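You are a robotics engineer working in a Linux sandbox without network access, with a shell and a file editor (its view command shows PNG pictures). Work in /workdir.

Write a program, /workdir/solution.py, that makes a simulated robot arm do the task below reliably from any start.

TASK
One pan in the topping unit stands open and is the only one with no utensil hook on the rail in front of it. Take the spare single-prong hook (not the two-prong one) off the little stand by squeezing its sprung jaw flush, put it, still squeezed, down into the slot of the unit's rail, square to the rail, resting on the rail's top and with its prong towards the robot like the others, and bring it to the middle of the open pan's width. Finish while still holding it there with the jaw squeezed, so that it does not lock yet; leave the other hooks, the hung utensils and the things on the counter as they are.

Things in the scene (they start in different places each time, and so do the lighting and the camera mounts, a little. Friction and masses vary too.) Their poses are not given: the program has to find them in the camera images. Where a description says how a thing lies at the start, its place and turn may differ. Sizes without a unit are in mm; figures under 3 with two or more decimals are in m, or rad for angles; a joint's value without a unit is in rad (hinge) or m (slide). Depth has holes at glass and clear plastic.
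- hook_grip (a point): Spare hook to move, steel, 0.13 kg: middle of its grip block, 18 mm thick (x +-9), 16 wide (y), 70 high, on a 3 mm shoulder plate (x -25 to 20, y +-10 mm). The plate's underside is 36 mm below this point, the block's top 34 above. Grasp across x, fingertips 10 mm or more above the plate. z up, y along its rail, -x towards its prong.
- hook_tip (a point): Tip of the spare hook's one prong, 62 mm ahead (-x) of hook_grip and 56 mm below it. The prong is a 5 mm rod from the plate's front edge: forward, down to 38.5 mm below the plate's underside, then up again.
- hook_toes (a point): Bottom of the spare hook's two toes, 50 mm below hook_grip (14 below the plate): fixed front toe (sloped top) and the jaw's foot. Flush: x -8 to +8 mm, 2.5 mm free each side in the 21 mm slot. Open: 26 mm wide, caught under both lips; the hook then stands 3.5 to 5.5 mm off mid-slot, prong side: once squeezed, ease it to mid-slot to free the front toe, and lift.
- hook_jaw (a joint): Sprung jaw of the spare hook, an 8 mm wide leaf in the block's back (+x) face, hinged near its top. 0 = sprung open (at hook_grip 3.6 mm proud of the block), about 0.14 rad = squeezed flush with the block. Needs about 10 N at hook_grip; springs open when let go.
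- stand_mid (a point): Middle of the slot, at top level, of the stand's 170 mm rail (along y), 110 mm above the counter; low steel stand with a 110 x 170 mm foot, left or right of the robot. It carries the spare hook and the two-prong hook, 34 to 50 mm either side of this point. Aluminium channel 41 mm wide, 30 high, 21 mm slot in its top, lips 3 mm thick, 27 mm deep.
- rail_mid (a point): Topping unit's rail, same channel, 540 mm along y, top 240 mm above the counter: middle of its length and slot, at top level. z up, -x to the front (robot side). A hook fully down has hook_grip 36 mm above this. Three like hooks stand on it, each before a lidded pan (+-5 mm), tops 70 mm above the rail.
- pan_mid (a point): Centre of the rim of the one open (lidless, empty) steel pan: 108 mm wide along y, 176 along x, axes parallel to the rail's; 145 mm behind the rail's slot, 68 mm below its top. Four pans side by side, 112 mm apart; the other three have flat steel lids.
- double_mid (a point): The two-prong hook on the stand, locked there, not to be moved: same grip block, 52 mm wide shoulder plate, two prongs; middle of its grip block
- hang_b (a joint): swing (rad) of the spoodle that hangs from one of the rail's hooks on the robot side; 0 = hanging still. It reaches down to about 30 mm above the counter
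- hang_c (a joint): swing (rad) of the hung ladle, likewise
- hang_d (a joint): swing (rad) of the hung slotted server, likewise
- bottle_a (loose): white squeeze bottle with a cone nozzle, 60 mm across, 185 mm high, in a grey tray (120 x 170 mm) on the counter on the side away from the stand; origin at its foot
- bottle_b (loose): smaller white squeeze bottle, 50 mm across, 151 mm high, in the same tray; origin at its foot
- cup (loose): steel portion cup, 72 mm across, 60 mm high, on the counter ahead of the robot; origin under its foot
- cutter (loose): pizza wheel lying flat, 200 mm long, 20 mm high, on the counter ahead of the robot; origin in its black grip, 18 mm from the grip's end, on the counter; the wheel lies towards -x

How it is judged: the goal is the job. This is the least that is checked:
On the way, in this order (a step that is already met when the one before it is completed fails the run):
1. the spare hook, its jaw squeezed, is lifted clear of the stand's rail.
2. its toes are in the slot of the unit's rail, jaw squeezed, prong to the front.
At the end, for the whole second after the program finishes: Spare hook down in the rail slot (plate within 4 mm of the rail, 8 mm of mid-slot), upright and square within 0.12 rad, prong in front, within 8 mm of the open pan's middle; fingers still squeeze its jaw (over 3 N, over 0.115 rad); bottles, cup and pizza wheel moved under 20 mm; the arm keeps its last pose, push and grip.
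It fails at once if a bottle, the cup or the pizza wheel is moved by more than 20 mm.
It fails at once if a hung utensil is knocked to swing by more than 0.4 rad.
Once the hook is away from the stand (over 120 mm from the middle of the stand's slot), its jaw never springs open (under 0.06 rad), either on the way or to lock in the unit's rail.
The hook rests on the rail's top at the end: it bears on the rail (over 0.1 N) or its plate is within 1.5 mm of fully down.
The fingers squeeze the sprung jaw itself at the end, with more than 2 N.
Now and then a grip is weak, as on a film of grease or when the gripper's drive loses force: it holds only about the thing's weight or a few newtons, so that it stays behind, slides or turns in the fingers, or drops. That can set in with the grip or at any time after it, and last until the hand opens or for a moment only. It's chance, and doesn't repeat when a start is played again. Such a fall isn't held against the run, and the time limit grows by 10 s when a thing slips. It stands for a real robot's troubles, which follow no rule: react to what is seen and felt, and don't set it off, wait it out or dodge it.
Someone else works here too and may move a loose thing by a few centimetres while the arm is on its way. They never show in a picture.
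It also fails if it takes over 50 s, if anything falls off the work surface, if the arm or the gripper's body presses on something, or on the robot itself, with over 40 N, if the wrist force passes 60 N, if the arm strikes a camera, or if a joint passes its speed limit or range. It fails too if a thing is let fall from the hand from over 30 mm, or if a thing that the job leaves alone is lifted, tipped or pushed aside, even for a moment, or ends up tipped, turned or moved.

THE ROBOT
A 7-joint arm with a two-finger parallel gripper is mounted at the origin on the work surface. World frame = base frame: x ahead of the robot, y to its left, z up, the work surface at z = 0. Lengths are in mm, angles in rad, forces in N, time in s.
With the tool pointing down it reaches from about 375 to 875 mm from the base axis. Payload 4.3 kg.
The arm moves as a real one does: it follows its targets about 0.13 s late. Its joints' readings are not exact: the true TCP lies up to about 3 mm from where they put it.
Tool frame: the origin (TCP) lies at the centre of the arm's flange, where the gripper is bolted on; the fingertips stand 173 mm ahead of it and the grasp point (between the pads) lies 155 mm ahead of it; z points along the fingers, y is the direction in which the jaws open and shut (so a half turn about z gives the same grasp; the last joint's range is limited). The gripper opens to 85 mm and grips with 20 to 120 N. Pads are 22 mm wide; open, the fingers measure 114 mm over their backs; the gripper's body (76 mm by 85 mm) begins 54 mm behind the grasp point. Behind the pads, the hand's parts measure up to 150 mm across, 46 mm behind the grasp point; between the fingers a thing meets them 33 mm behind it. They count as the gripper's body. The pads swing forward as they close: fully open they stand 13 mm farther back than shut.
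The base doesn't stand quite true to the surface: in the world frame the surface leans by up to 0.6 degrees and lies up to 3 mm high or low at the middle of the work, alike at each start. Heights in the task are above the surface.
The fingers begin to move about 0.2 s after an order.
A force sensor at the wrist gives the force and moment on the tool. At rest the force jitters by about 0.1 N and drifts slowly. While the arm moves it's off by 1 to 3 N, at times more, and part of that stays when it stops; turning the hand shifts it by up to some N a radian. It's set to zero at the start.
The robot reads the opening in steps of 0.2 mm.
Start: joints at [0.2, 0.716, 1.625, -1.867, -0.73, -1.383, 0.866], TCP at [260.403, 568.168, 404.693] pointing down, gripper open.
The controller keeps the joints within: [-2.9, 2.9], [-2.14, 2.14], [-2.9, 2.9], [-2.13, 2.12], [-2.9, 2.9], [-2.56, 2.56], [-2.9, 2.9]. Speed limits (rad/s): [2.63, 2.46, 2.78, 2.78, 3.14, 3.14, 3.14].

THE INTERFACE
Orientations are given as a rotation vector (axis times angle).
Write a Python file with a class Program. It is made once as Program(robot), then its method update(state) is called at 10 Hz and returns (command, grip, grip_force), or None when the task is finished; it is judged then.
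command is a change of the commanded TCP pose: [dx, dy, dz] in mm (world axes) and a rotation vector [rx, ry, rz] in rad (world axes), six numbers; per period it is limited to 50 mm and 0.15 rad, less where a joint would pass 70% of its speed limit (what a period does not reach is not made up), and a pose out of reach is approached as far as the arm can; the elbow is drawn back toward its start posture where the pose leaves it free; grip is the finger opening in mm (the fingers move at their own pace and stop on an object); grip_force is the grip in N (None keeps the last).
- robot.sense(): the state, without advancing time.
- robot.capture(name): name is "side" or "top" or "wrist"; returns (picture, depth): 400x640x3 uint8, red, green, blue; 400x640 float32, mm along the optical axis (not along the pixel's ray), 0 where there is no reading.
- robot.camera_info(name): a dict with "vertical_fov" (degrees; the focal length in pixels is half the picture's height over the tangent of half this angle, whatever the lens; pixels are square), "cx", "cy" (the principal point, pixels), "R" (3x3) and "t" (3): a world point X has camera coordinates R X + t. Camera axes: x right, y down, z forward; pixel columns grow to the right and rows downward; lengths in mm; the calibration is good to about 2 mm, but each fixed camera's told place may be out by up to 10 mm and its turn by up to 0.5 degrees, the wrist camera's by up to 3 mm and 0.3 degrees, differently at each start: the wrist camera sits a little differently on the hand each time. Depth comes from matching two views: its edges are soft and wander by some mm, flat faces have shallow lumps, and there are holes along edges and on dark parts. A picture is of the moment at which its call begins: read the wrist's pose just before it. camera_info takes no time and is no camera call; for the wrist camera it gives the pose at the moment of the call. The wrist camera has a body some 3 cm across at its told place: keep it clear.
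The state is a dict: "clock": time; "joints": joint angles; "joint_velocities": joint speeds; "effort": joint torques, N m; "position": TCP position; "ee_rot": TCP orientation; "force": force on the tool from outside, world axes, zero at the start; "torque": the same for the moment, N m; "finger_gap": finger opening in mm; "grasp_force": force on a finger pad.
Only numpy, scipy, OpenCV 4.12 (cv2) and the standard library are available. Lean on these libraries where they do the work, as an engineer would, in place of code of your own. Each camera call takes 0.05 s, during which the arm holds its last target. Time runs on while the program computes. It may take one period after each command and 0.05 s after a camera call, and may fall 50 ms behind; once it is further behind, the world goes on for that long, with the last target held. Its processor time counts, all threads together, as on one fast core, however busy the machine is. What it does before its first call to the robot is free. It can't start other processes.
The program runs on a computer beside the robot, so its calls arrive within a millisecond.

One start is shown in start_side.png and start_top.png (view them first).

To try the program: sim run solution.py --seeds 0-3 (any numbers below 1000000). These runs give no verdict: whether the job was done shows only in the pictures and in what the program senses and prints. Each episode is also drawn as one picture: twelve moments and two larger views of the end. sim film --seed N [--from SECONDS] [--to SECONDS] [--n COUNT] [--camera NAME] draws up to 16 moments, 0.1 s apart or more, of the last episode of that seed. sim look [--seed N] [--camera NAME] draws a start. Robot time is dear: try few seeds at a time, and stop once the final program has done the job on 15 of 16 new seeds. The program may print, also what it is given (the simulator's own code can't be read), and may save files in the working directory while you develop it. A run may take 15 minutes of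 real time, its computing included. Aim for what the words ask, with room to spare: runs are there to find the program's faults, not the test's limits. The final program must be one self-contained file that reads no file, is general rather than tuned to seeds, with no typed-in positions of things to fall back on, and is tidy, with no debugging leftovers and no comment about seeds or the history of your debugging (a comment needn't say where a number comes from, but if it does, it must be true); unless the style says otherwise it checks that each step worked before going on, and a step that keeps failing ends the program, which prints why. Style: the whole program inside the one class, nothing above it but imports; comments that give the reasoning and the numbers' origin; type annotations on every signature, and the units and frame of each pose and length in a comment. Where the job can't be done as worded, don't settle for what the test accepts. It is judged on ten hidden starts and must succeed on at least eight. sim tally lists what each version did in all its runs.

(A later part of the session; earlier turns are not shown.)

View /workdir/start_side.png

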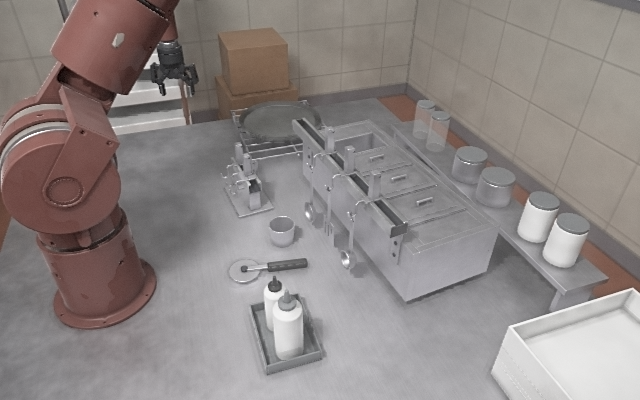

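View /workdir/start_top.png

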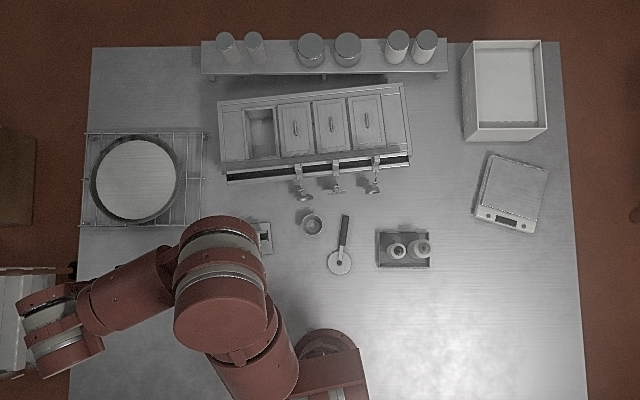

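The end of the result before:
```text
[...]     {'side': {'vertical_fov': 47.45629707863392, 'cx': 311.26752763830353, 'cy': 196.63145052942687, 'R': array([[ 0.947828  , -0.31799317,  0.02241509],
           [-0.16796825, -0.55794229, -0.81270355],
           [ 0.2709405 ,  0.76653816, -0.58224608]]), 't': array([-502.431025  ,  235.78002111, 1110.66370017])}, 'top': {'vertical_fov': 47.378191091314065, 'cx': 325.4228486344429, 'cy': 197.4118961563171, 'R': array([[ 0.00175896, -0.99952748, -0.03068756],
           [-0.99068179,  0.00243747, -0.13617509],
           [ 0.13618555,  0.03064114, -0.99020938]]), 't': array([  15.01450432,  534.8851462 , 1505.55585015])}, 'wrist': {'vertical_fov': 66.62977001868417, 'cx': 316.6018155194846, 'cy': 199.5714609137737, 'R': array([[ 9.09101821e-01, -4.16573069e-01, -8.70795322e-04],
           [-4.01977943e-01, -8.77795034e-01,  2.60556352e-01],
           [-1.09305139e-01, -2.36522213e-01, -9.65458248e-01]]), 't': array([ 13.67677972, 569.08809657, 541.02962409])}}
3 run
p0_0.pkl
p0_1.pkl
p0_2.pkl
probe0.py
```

```bash
cd /workdir && cat > dev/u.py <<'E'
import numpy as np, cv2, pickle
from scipy.spatial.transform import Rotation as Ro
def cloud(depth,i):
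    f=200/np.tan(np.radians(i['vertical_fov'])/2)
    v,u=np.mgrid[:400,:640]
    P=np.stack([(u-i['cx'])/f*depth,(v-i['cy'])/f*depth,depth],-1)
    W=(P-i['t'])@i['R']; W[depth<=0]=np.nan
    return W
def col(z,lo,hi):
    a=np.nan_to_num((z-lo)/(hi-lo)).clip(0,1); c=cv2.applyColorMap((a*255).astype(np.uint8),cv2.COLORMAP_TURBO); c[np.isnan(z)]=0; return c
E
cat > dev/a.py <<'E'
from u import *
rows=[]
for k in (0,2):
    d=pickle.load(open(f'p0_{k}.pkl','rb'))
    r=[]
    for n in ('side','top','wrist'):
        (im,dp),i=d[n]; W=cloud(dp,i); r.append(col(W[...,2],-10,330))
        print(n,-i['R'].T@i['t'])
    rows.append(np.hstack(r))
R=Ro.from_rotvec(d['st']['ee_rot']).as_matrix(); i=d['wrist'][1]
print(R, R.T@(-i['R'].T@i['t']-d['st']['position']), R.T@i['R'].T)
rows.append(np.hstack([d[n][0][0][...,::-1] for n in ('side','top','wrist')]))
cv2.imwrite('o.png',np.vstack(rows))
E
cd dev; python3 a.py
```

View /workdir/dev/o.png

```text
side [ 214.89796788 -879.58409475  849.56088173]
top [ 324.83961577  -32.4282956  1564.11431889]
wrist [275.46459504 633.20560712 374.07390459]
side [ 212.20721996 -889.95183652  844.37395117]
top [ 329.0871584   -24.11977293 1579.73272215]
wrist [275.45711211 633.19964609 374.0881417 ]
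[[ 4.16687712e-01  9.09049530e-01 -5.49825899e-04]
 [ 9.09049413e-01 -4.16687983e-01 -5.36952781e-04]
 [-7.17222519e-04 -2.76077285e-04 -9.99999705e-01]] [ 65.50260222 -13.51271574  30.18228308] [[ 1.26678610e-04 -9.65645207e-01 -2.59864039e-01]
 [ 9.99999815e-01  2.76848854e-04 -5.41279904e-04]
 [ 5.94627406e-04 -2.59863922e-01  9.65645063e-01]]
```

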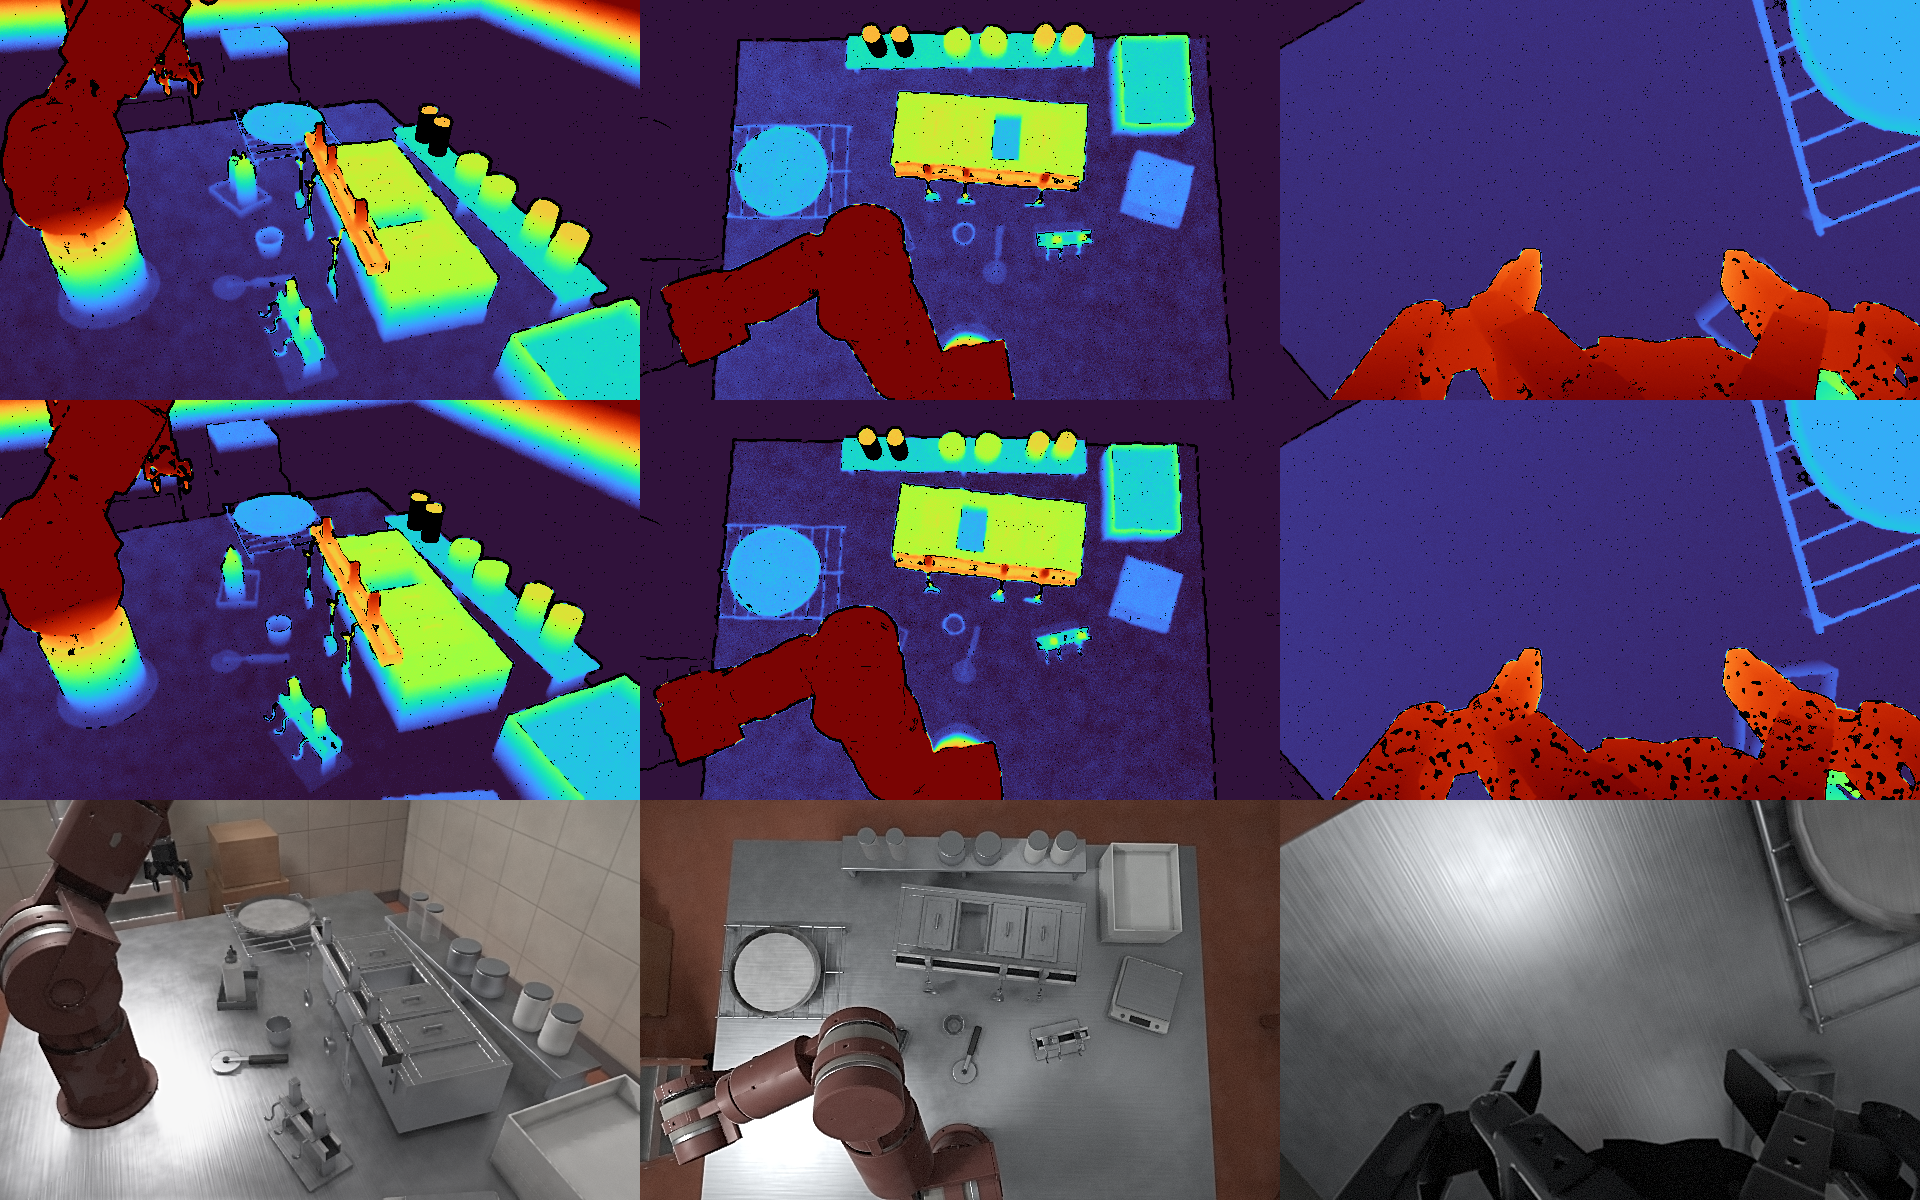

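```bash
cd /workdir/dev && cat > a.py <<'E'
from u import *
from scipy import ndimage as ni
rows=[]
for k in (0,1,2):
    d=pickle.load(open(f'p0_{k}.pkl','rb'))
    r=[]
    for n in ('side','top'):
        (im,dp),i=d[n]; W=cloud(dp,i).reshape(-1,3); W=W[np.isfinite(W[:,0])]
        m=(W[:,0]>150)&(W[:,0]<900)&(abs(W[:,1])<500)
        P=W[m]; Q=P[abs(P[:,2])<35]
        for t in (35,10,5):
            A=np.c_[Q[:,:2],np.ones(len(Q))]; c=np.linalg.lstsq(A,Q[:,2],rcond=None)[0]; Q=Q[abs(A@c-Q[:,2])<t]
        print(k,n,c)
        h=P[:,2]-np.c_[P[:,:2],np.ones(len(P))]@c
        H=np.full((188,251),-50.); np.maximum.at(H,(((900-P[:,0])/4).astype(int),((500-P[:,1])/4).astype(int)),h); H[H==-50]=np.nan
        r.append(cv2.resize(col(H,0,320),None,fx=2.5,fy=2.5,interpolation=0))
    rows.append(np.vstack(r))
cv2.imwrite('o.png',np.hstack(rows))
E
python3 a.py
```

View /workdir/dev/o.png

```text
0 side [ 0.00706967  0.00795973 -1.76312228]
0 top [1.76131133e-03 7.32039666e-03 1.88618087e+00]
1 side [-2.49347707e-03  5.39572986e-03 -5.55650152e+00]
1 top [ 3.84549732e-04  1.37544175e-02 -5.75721441e+00]
2 side [-0.00570276  0.00820468 -2.75383139]
2 top [-0.00166509  0.00452344 -1.05253012]
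```

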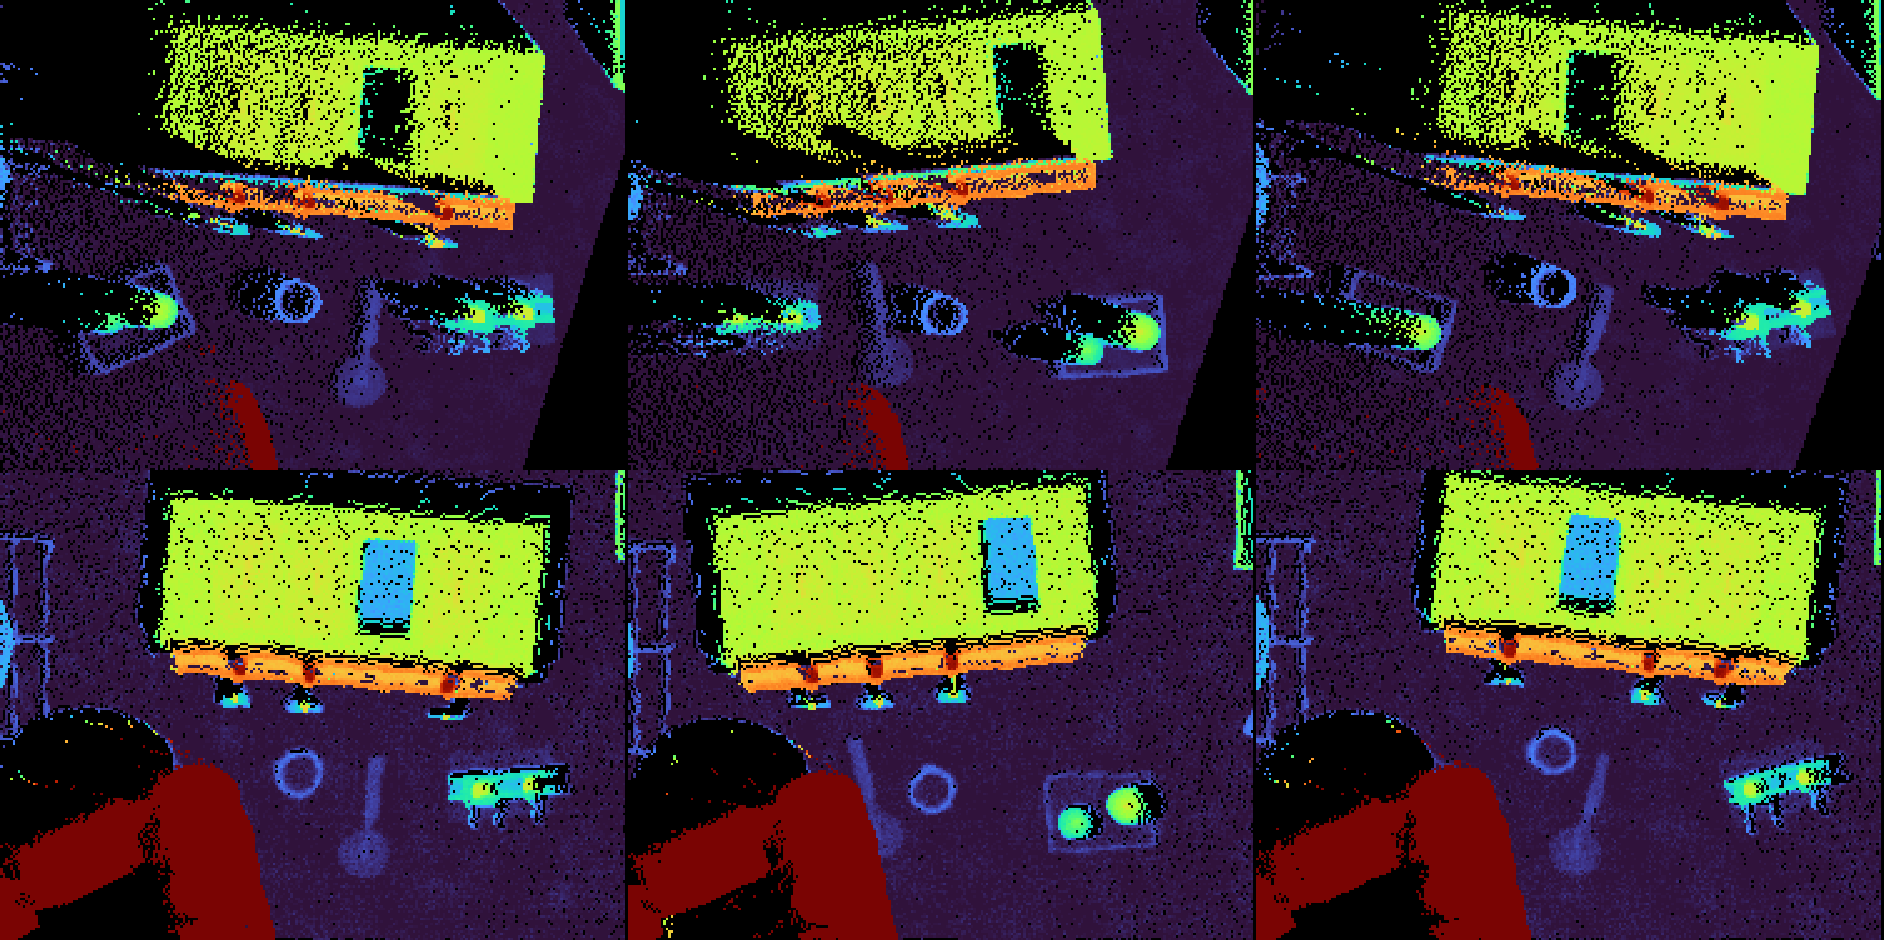

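```bash
cd /workdir && cat > dev/probe1.py <<'E'
import numpy as np, pickle, os
from scipy.spatial.transform import Rotation as Ro
np.set_printoptions(precision=2,suppress=True,linewidth=200)
def down(yaw): return Ro.from_euler('z',yaw)*Ro.from_matrix([[0,1,0],[1,0,0],[0,0,-1]])
class Program:
    def __init__(s, robot):
        s.r=robot; s.g=s.run(); s.gap=85; s.F=40; s.shots=[]
    def update(s, st):
        s.st=st
        c=next(s.g,None)
        return None if c is None else (c,s.gap,s.F)
    def move(s,p,R,v=400):
        p=np.array(p,float)
        for k in range(2):
            d=np.r_[p-s.st['position'],(R*Ro.from_rotvec(s.st['ee_rot']).inv()).as_rotvec()]
            n=int(np.ceil(max(np.linalg.norm(d[:3])/v*15,np.linalg.norm(d[3:])/0.06,2)))
            u=np.diff(0.5-0.5*np.cos(np.pi*np.arange(n+1)/n))
            for a in u: yield d*a
            for j in range(5):
                yield np.zeros(6)
                print('   ',j,p-s.st['position'],s.st['force'])
            print(s.st['clock'],'err',p-s.st['position'],(R*Ro.from_rotvec(s.st['ee_rot']).inv()).as_rotvec(),s.st['joints'],s.st['finger_gap'])
    def shot(s,n='wrist'):
        st=s.r.sense(); i=s.r.camera_info(n); s.shots.append((s.r.capture(n),i,st))
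    def run(s):
        s.gap=50
        yield from s.move([400,200,540],down(0))
        yield from s.move([577,-116,540],down(-0.085)); s.shot(); s.shot('top')
        yield from s.move([577,-116,470],down(-0.085)); s.shot()
        yield from s.move([577,-116,540],down(-0.085))
        yield from s.move([396,-313,500],down(0.05)); s.shot()
        yield from s.move([396,-313,400],down(0.05)); s.shot(); s.shot()
        yield from s.move([396,-360,375],down(0.05)); s.shot()
        pickle.dump(s.shots,open('dev/p1.pkl','wb'))
E
sim run dev/probe1.py --seeds 0; cd dev; cat > a.py <<'E'
from u import *
S=pickle.load(open('p1.pkl','rb'))
rows=[]
for k in (0,2,4,6):
    (im,dp),i,st=S[k]; W=cloud(dp,i)
    rows.append(np.hstack([im[...,::-1],col(W[...,2],*( (150,320) if k<3 else (50,190)))]))
cv2.imwrite('o.png',np.vstack(rows))
E
python3 a.py
```

View /workdir/dev/o.png

```text
seed 0: stopped at 5.93 s: the force at the wrist passed 60 N (5.93 s)
  peaks (forces smoothed over 0.04 s; joint_speed as a share of its limit): {'wrist_N': 60.22, 'joint_speed': 0.53}
  printed:
        0 [ 0.84 -0.75  1.61] [-2.71 -0.49 -0.05]
        1 [ 0.49 -0.06  0.6 ] [-2.9   0.19 -0.26]
        2 [ 1.08 -0.5   0.02] [-2.57  0.26 -0.25]
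        3 [ 1.47 -1.05 -0.44] [-2.78 -0.12  0.02]
        4 [ 1.28 -1.31 -0.67] [-3.    0.13 -0.05]
    2.1 err [ 1.28 -1.31 -0.67] [ 0.  0. -0.] [-0.98  0.69  2.52 -2.08 -0.38 -1.65  0.05] 50.076
        0 [-0.99  1.09  0.24] [-2.9   0.15 -0.38]
        1 [-1.34  1.47  0.39] [-2.98 -0.05  0.06]
        2 [-1.26  1.34  0.31] [-2.92 -0.02 -0.07]
        3 [-1.13  1.12  0.22] [-2.76  0.3  -0.27]
        4 [-1.11  1.06  0.24] [-2.6   0.02 -0.24]
    2.8 err [-1.11  1.06  0.24] [-0. -0.  0.] [-1.    0.67  2.51 -2.08 -0.37 -1.62  0.02] 50.076
        0 [1.14 2.9  2.19] [-2.07 -0.85  0.2 ]
        1 [-0.02  2.78  1.11] [-3.04  0.33 -0.05]
        2 [-0.39  0.54 -0.83] [-2.01  0.21 -0.06]
        3 [ 0.12 -0.66 -1.2 ] [-2.17  0.45 -0.03]
        4 [ 0.08 -0.35 -0.57] [-2.56 -0.07  0.17]
    4.7 err [ 0.08 -0.35 -0.57] [ 0.  0. -0.] [-1.29  0.78  2.1  -1.77 -0.67 -1.78 -0.68] 50.076
        0 [0.13 0.34 1.04] [-2.3   0.05  0.04]
        1 [0.16 0.39 1.21] [-2.5   0.03 -0.31]
        2 [-0.02  0.43  0.89] [-2.52 -0.29 -0.37]
        3 [-0.16  0.42  0.6 ] [-2.14  0.08 -0.17]
        4 [-0.17  0.38  0.56] [-2.49  0.28 -0.29]
    5.4 err [-0.17  0.38  0.56] [-0. -0.  0.] [-1.3   0.72  2.04 -1.77 -0.63 -1.72 -0.73] 50.076
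        0 [ 0.6   3.83 -7.13] [10.09 -1.13 83.46]
seed 0 drawn, picture: /workdir/pics/film_4_0.png
1 run
Traceback (most recent call last):
  File "/workdir/dev/a.py", line 2, in <module>
    S=pickle.load(open('p1.pkl','rb'))
                  ~~~~^^^^^^^^^^^^^^^
FileNotFoundError: [Errno 2] No such file or directory: 'p1.pkl'
```

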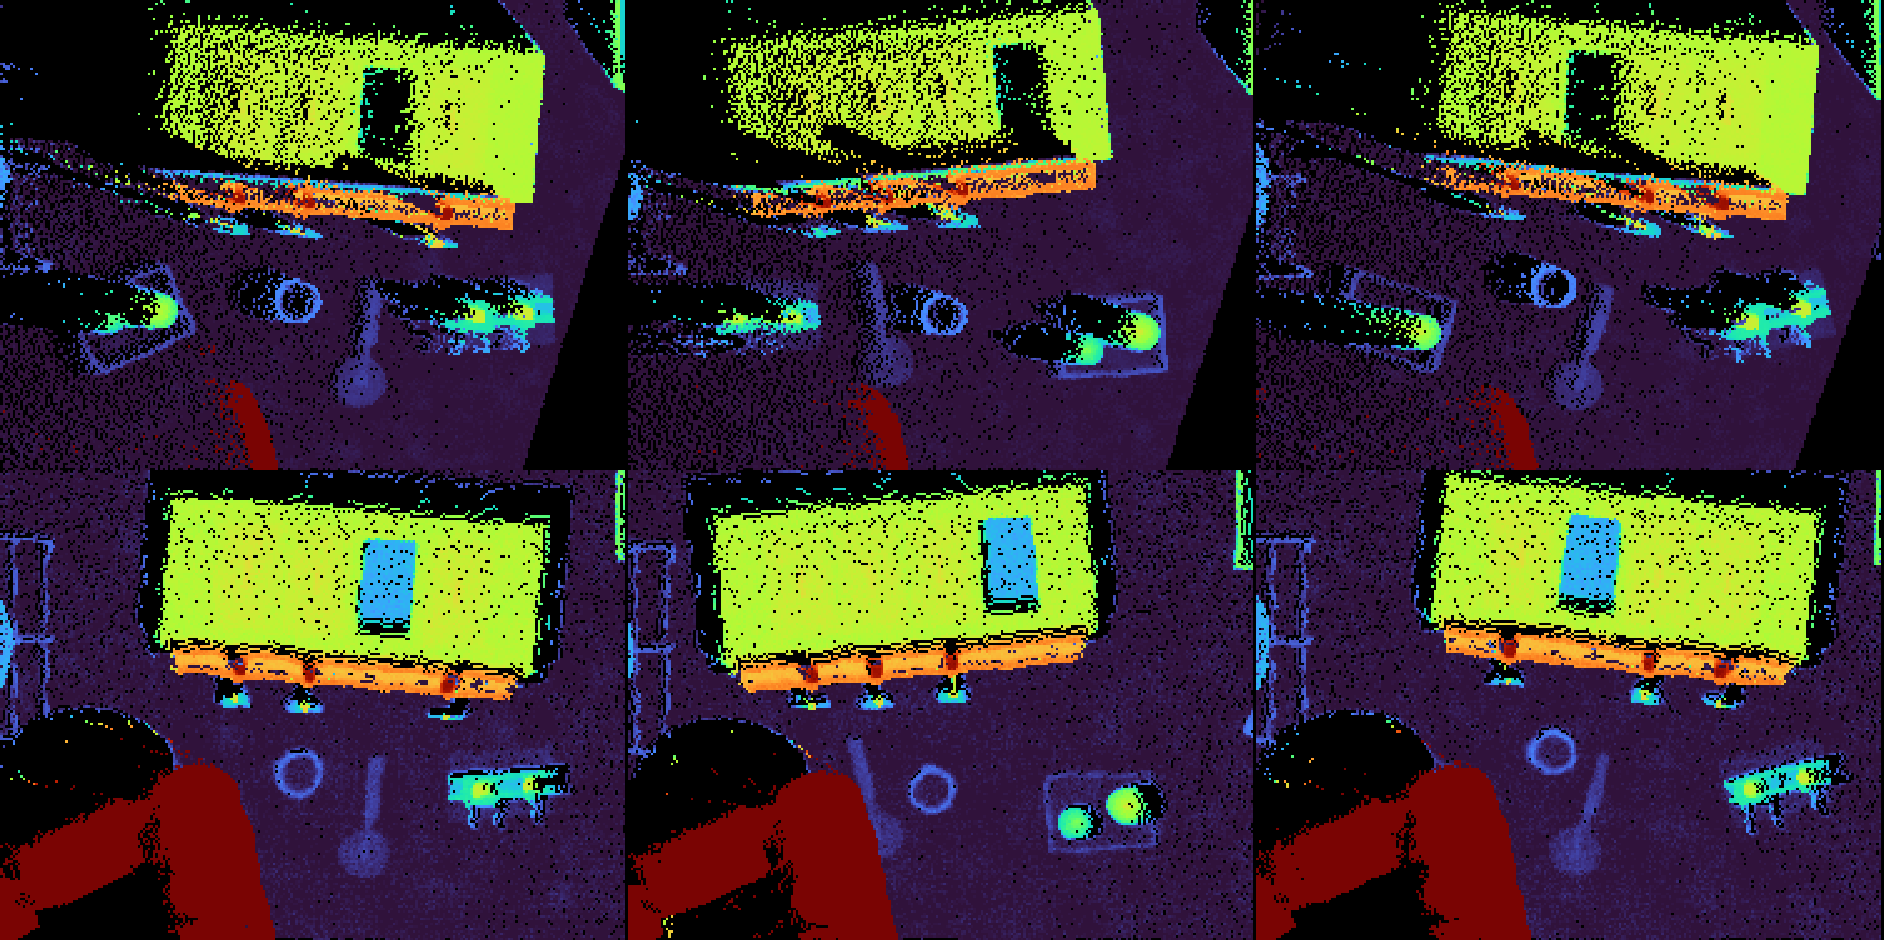

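View /workdir/pics/film_4_0.png

```bash
cd /workdir/dev; python3 -c "
import pickle
for k in range(3): print(pickle.load(open(f'p0_{k}.pkl','rb'))['side'][1]['t'])"
```

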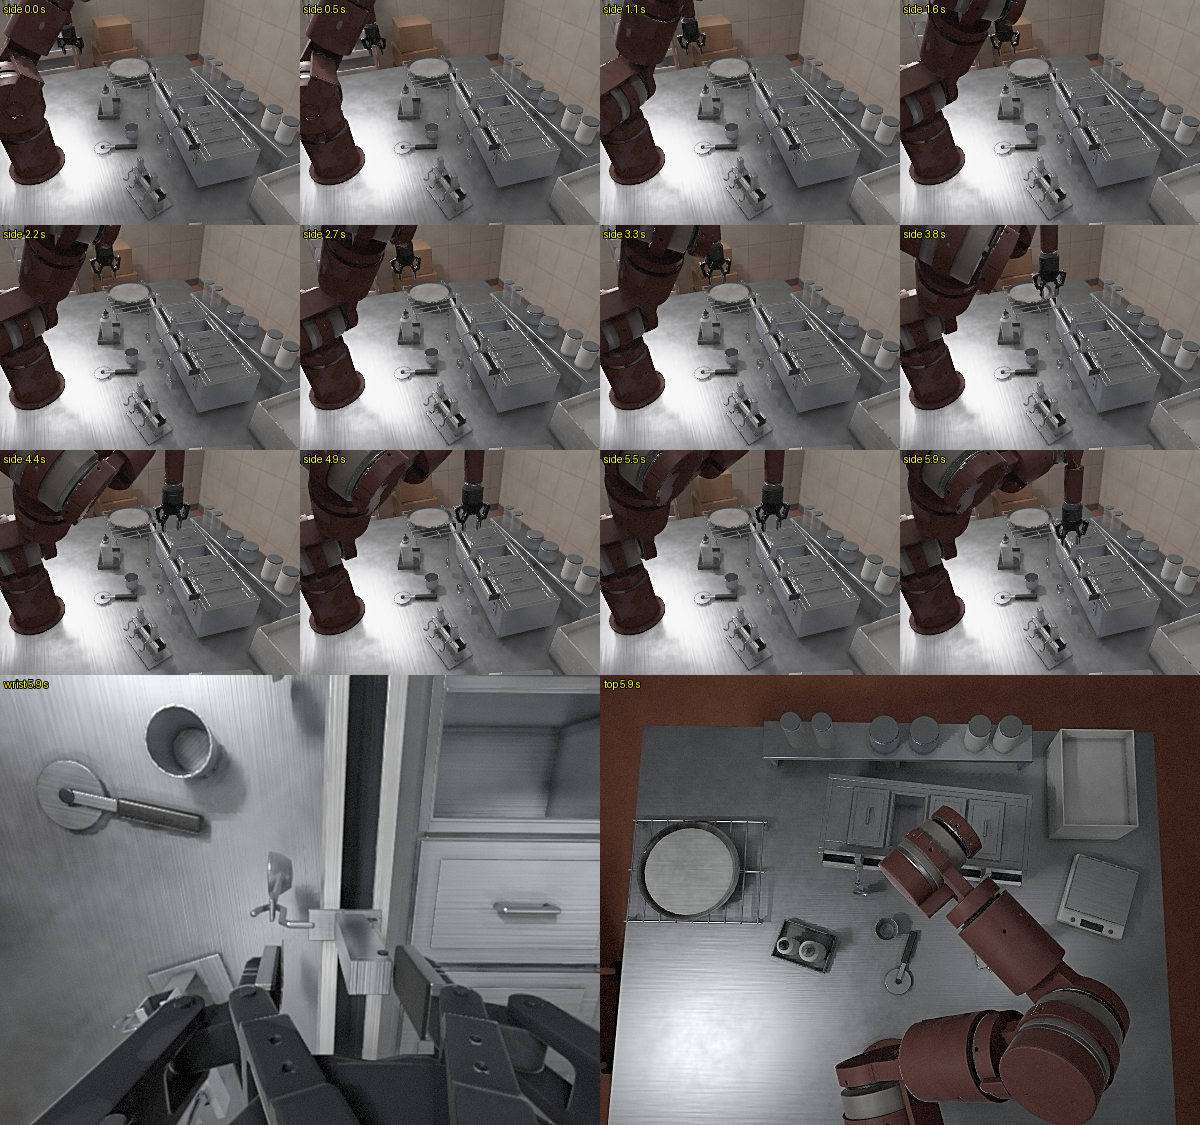

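```text
[-502.431025    235.78002111 1110.66370017]
[-488.01813626  218.24605167 1127.20550412]
[-493.57483111  225.19288774 1120.57377907]
```

```bash
cd /workdir; sed -i "/print('   ',j/d" dev/probe1.py; sim run dev/probe1.py --seeds 2; cd dev; python3 a.py
```

View /workdir/dev/o.png

```text
seed 2: ran (15.45 s)
  peaks (forces smoothed over 0.04 s; joint_speed as a share of its limit): {'wrist_N': 2.29, 'joint_speed': 0.75}
  printed:
    2.1 err [ 1.26 -1.3  -0.67] [ 0.  0. -0.] [-0.98  0.69  2.52 -2.08 -0.38 -1.65  0.05] 50.076
    2.8 err [-1.11  1.07  0.24] [-0. -0.  0.] [-1.    0.67  2.51 -2.08 -0.37 -1.62  0.02] 50.076
    4.7 err [ 0.08 -0.36 -0.57] [ 0.  0. -0.] [-1.29  0.78  2.1  -1.77 -0.67 -1.78 -0.68] 50.076
    5.4 err [-0.17  0.39  0.55] [-0. -0.  0.] [-1.3   0.72  2.04 -1.77 -0.63 -1.72 -0.73] 50.076
    6.3 err [-0.51 -0.16 -1.72] [ 0.  0. -0.] [-1.29  0.73  1.93 -1.89 -0.68 -1.56 -0.72] 50.076
    7.0 err [0.61 0.12 1.76] [-0. -0.  0.] [-1.29  0.7   1.9  -1.89 -0.65 -1.53 -0.75] 50.076
    7.85 err [0.07 0.59 1.25] [-0. -0. -0.] [-1.31  0.61  1.94 -1.76 -0.56 -1.62 -0.82] 50.076
    8.55 err [ 0.32 -0.48 -0.32] [ 0.  0. -0.] [-1.32  0.58  1.92 -1.76 -0.55 -1.6  -0.84] 50.076
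    10.15 err [-2.53 -1.88 -2.3 ] [ 0.    0.   -0.01] [-1.98  0.67  2.24 -2.05 -0.51 -1.55 -1.23] 50.076
    10.85 err [2.06 1.62 1.54] [-0.   -0.    0.01] [-2.    0.64  2.23 -2.05 -0.49 -1.53 -1.25] 50.076
    11.8 err [ -6.13  -4.24 -15.64] [-0.03 -0.02 -0.02] [-1.81  0.33  1.67 -2.13 -0.33 -1.1  -1.61] 50.076
    12.5 err [-1.01 -0.7  -0.86] [ 0.01 -0.   -0.  ] [-1.58  0.25  1.31 -2.13 -0.3  -0.97 -1.74] 50.076
    13.4 err [ 3.84  1.72 -1.33] [ 0.01 -0.    0.01] [-1.58  0.36  1.25 -2.09 -0.43 -0.98 -1.72] 50.076
    14.1 err [-1.35  0.4   1.49] [-0.01  0.   -0.  ] [-1.58  0.38  1.25 -2.08 -0.43 -0.98 -1.72] 50.076
seed 2 drawn, picture: /workdir/pics/film_5_2.png
1 run
```

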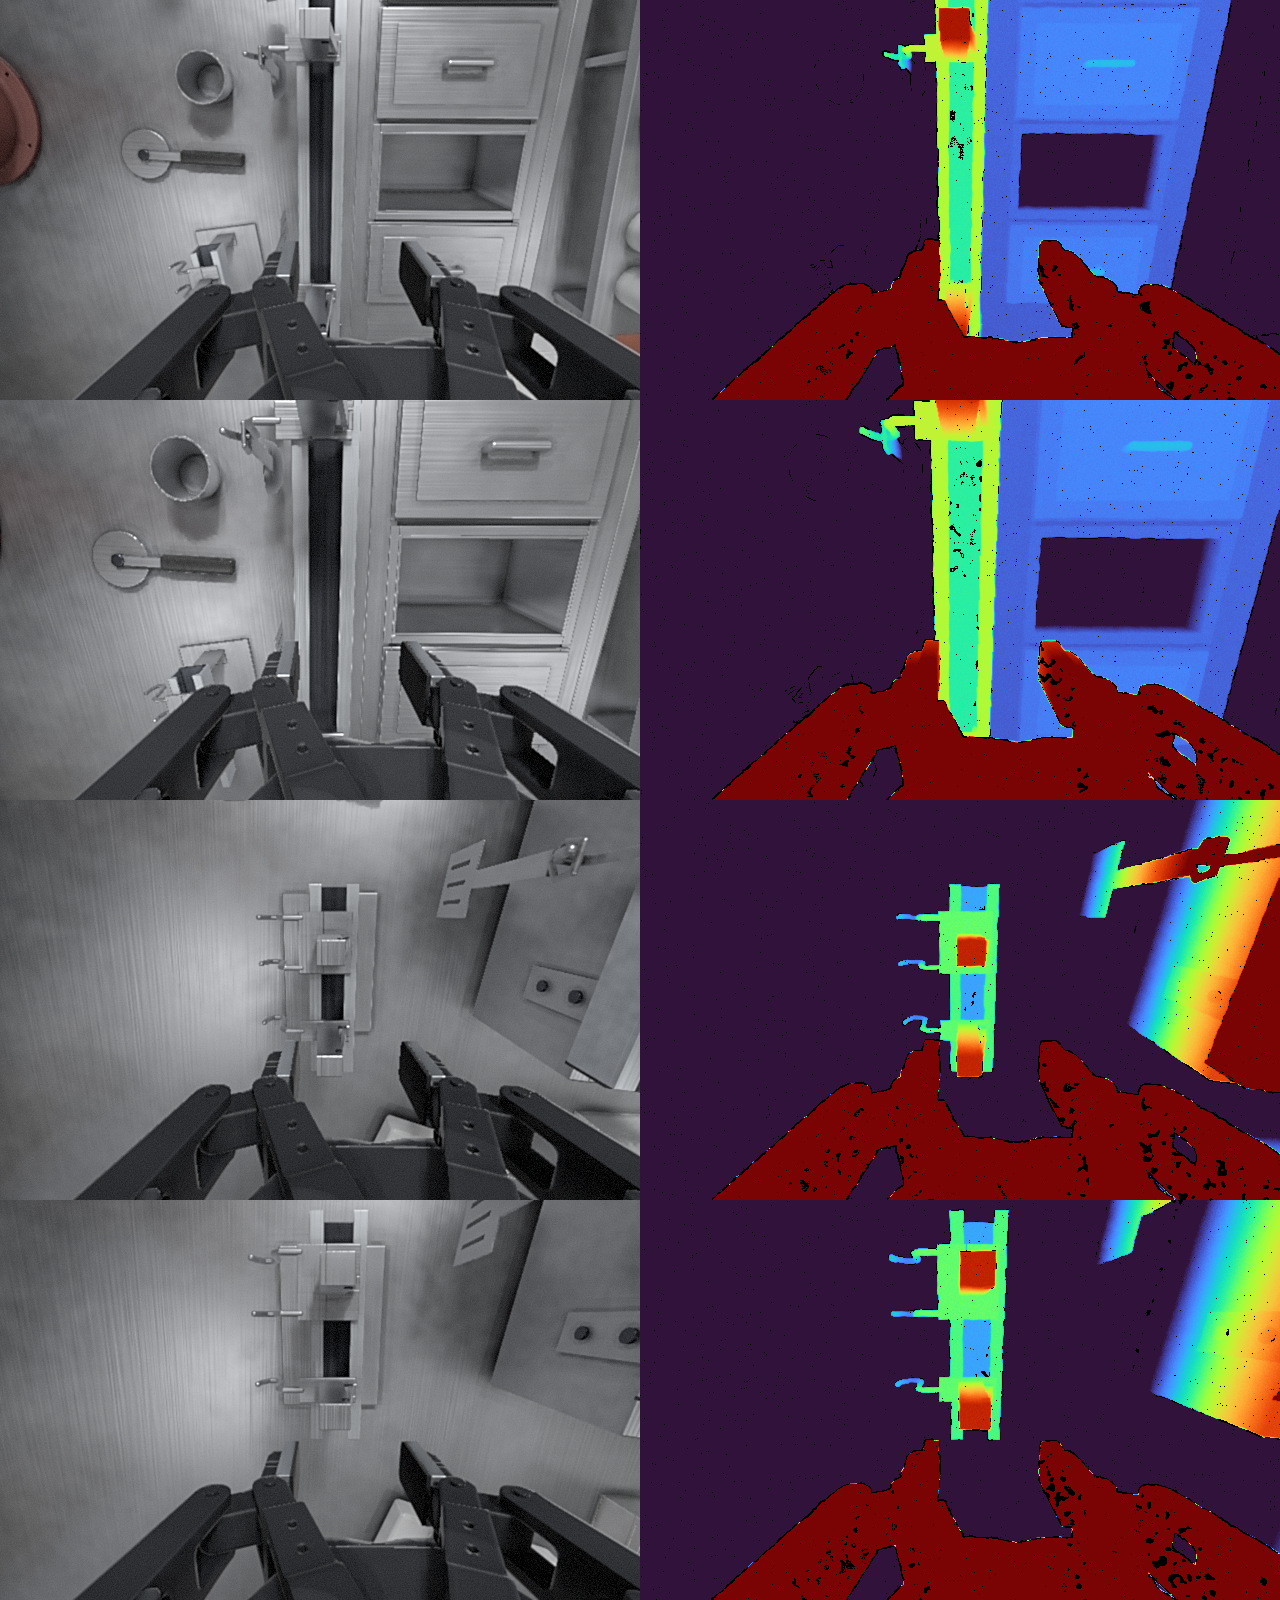

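```bash
cd /workdir/dev; cat > a.py <<'E'
from u import *
np.set_printoptions(precision=2,suppress=True,linewidth=200)
S=pickle.load(open('p1.pkl','rb'))
def scat(P,a,b,c,ra,rb,rc,s=5):
    im=np.zeros((int((rb[1]-rb[0])*s),int((ra[1]-ra[0])*s),3),np.uint8)
    for g in range(int(np.ceil(ra[0]/10))*10,ra[1],10): im[:,int((g-ra[0])*s)]=90 if g==0 else 40
    for g in range(int(np.ceil(rb[0]/10))*10,rb[1],10): im[int((g-rb[0])*s)]=90 if g==0 else 40
    m=(P[:,a]>ra[0])&(P[:,a]<ra[1])&(P[:,b]>rb[0])&(P[:,b]<rb[1])&(P[:,c]>rc[0])&(P[:,c]<rc[1]); P=P[m]
    im[((P[:,b]-rb[0])*s).astype(int),((P[:,a]-ra[0])*s).astype(int)]=col(P[:,c][None],*rc)[0]
    return im
if __name__=='__main__':
  ims=[]
  D=[S[6]]+[ (lambda d:(d['wrist'][0],d['wrist'][1],d['st']))(pickle.load(open(f'p0_{k}.pkl','rb'))) for k in (0,1)]
  for (im,dp),i,st in D:
    W=cloud(dp,i).reshape(-1,3); W=W[np.isfinite(W[:,0])]
    T=(W-st['position'])@Ro.from_rotvec(st['ee_rot']).as_matrix()
    ims.append(np.hstack([scat(T,1,2,0,(-70,70),(100,180),(-20,25)),scat(T[T[:,2]>135],1,0,2,(-70,70),(-40,40),(135,180))]))
  cv2.imwrite('o.png',np.vstack(ims))
  (im,dp),i,st=S[6]
  W=cloud(dp,i)
  cv2.imwrite('o2.png',cv2.resize(np.hstack([im[:260,230:400,::-1],col(W[:260,230:400,2],100,120),col(W[:260,230:400,2],170,190)]),None,fx=3.5,fy=3.5,interpolation=0))
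E
python3 a.py
```

View /workdir/dev/o.png

View /workdir/dev/o2.png

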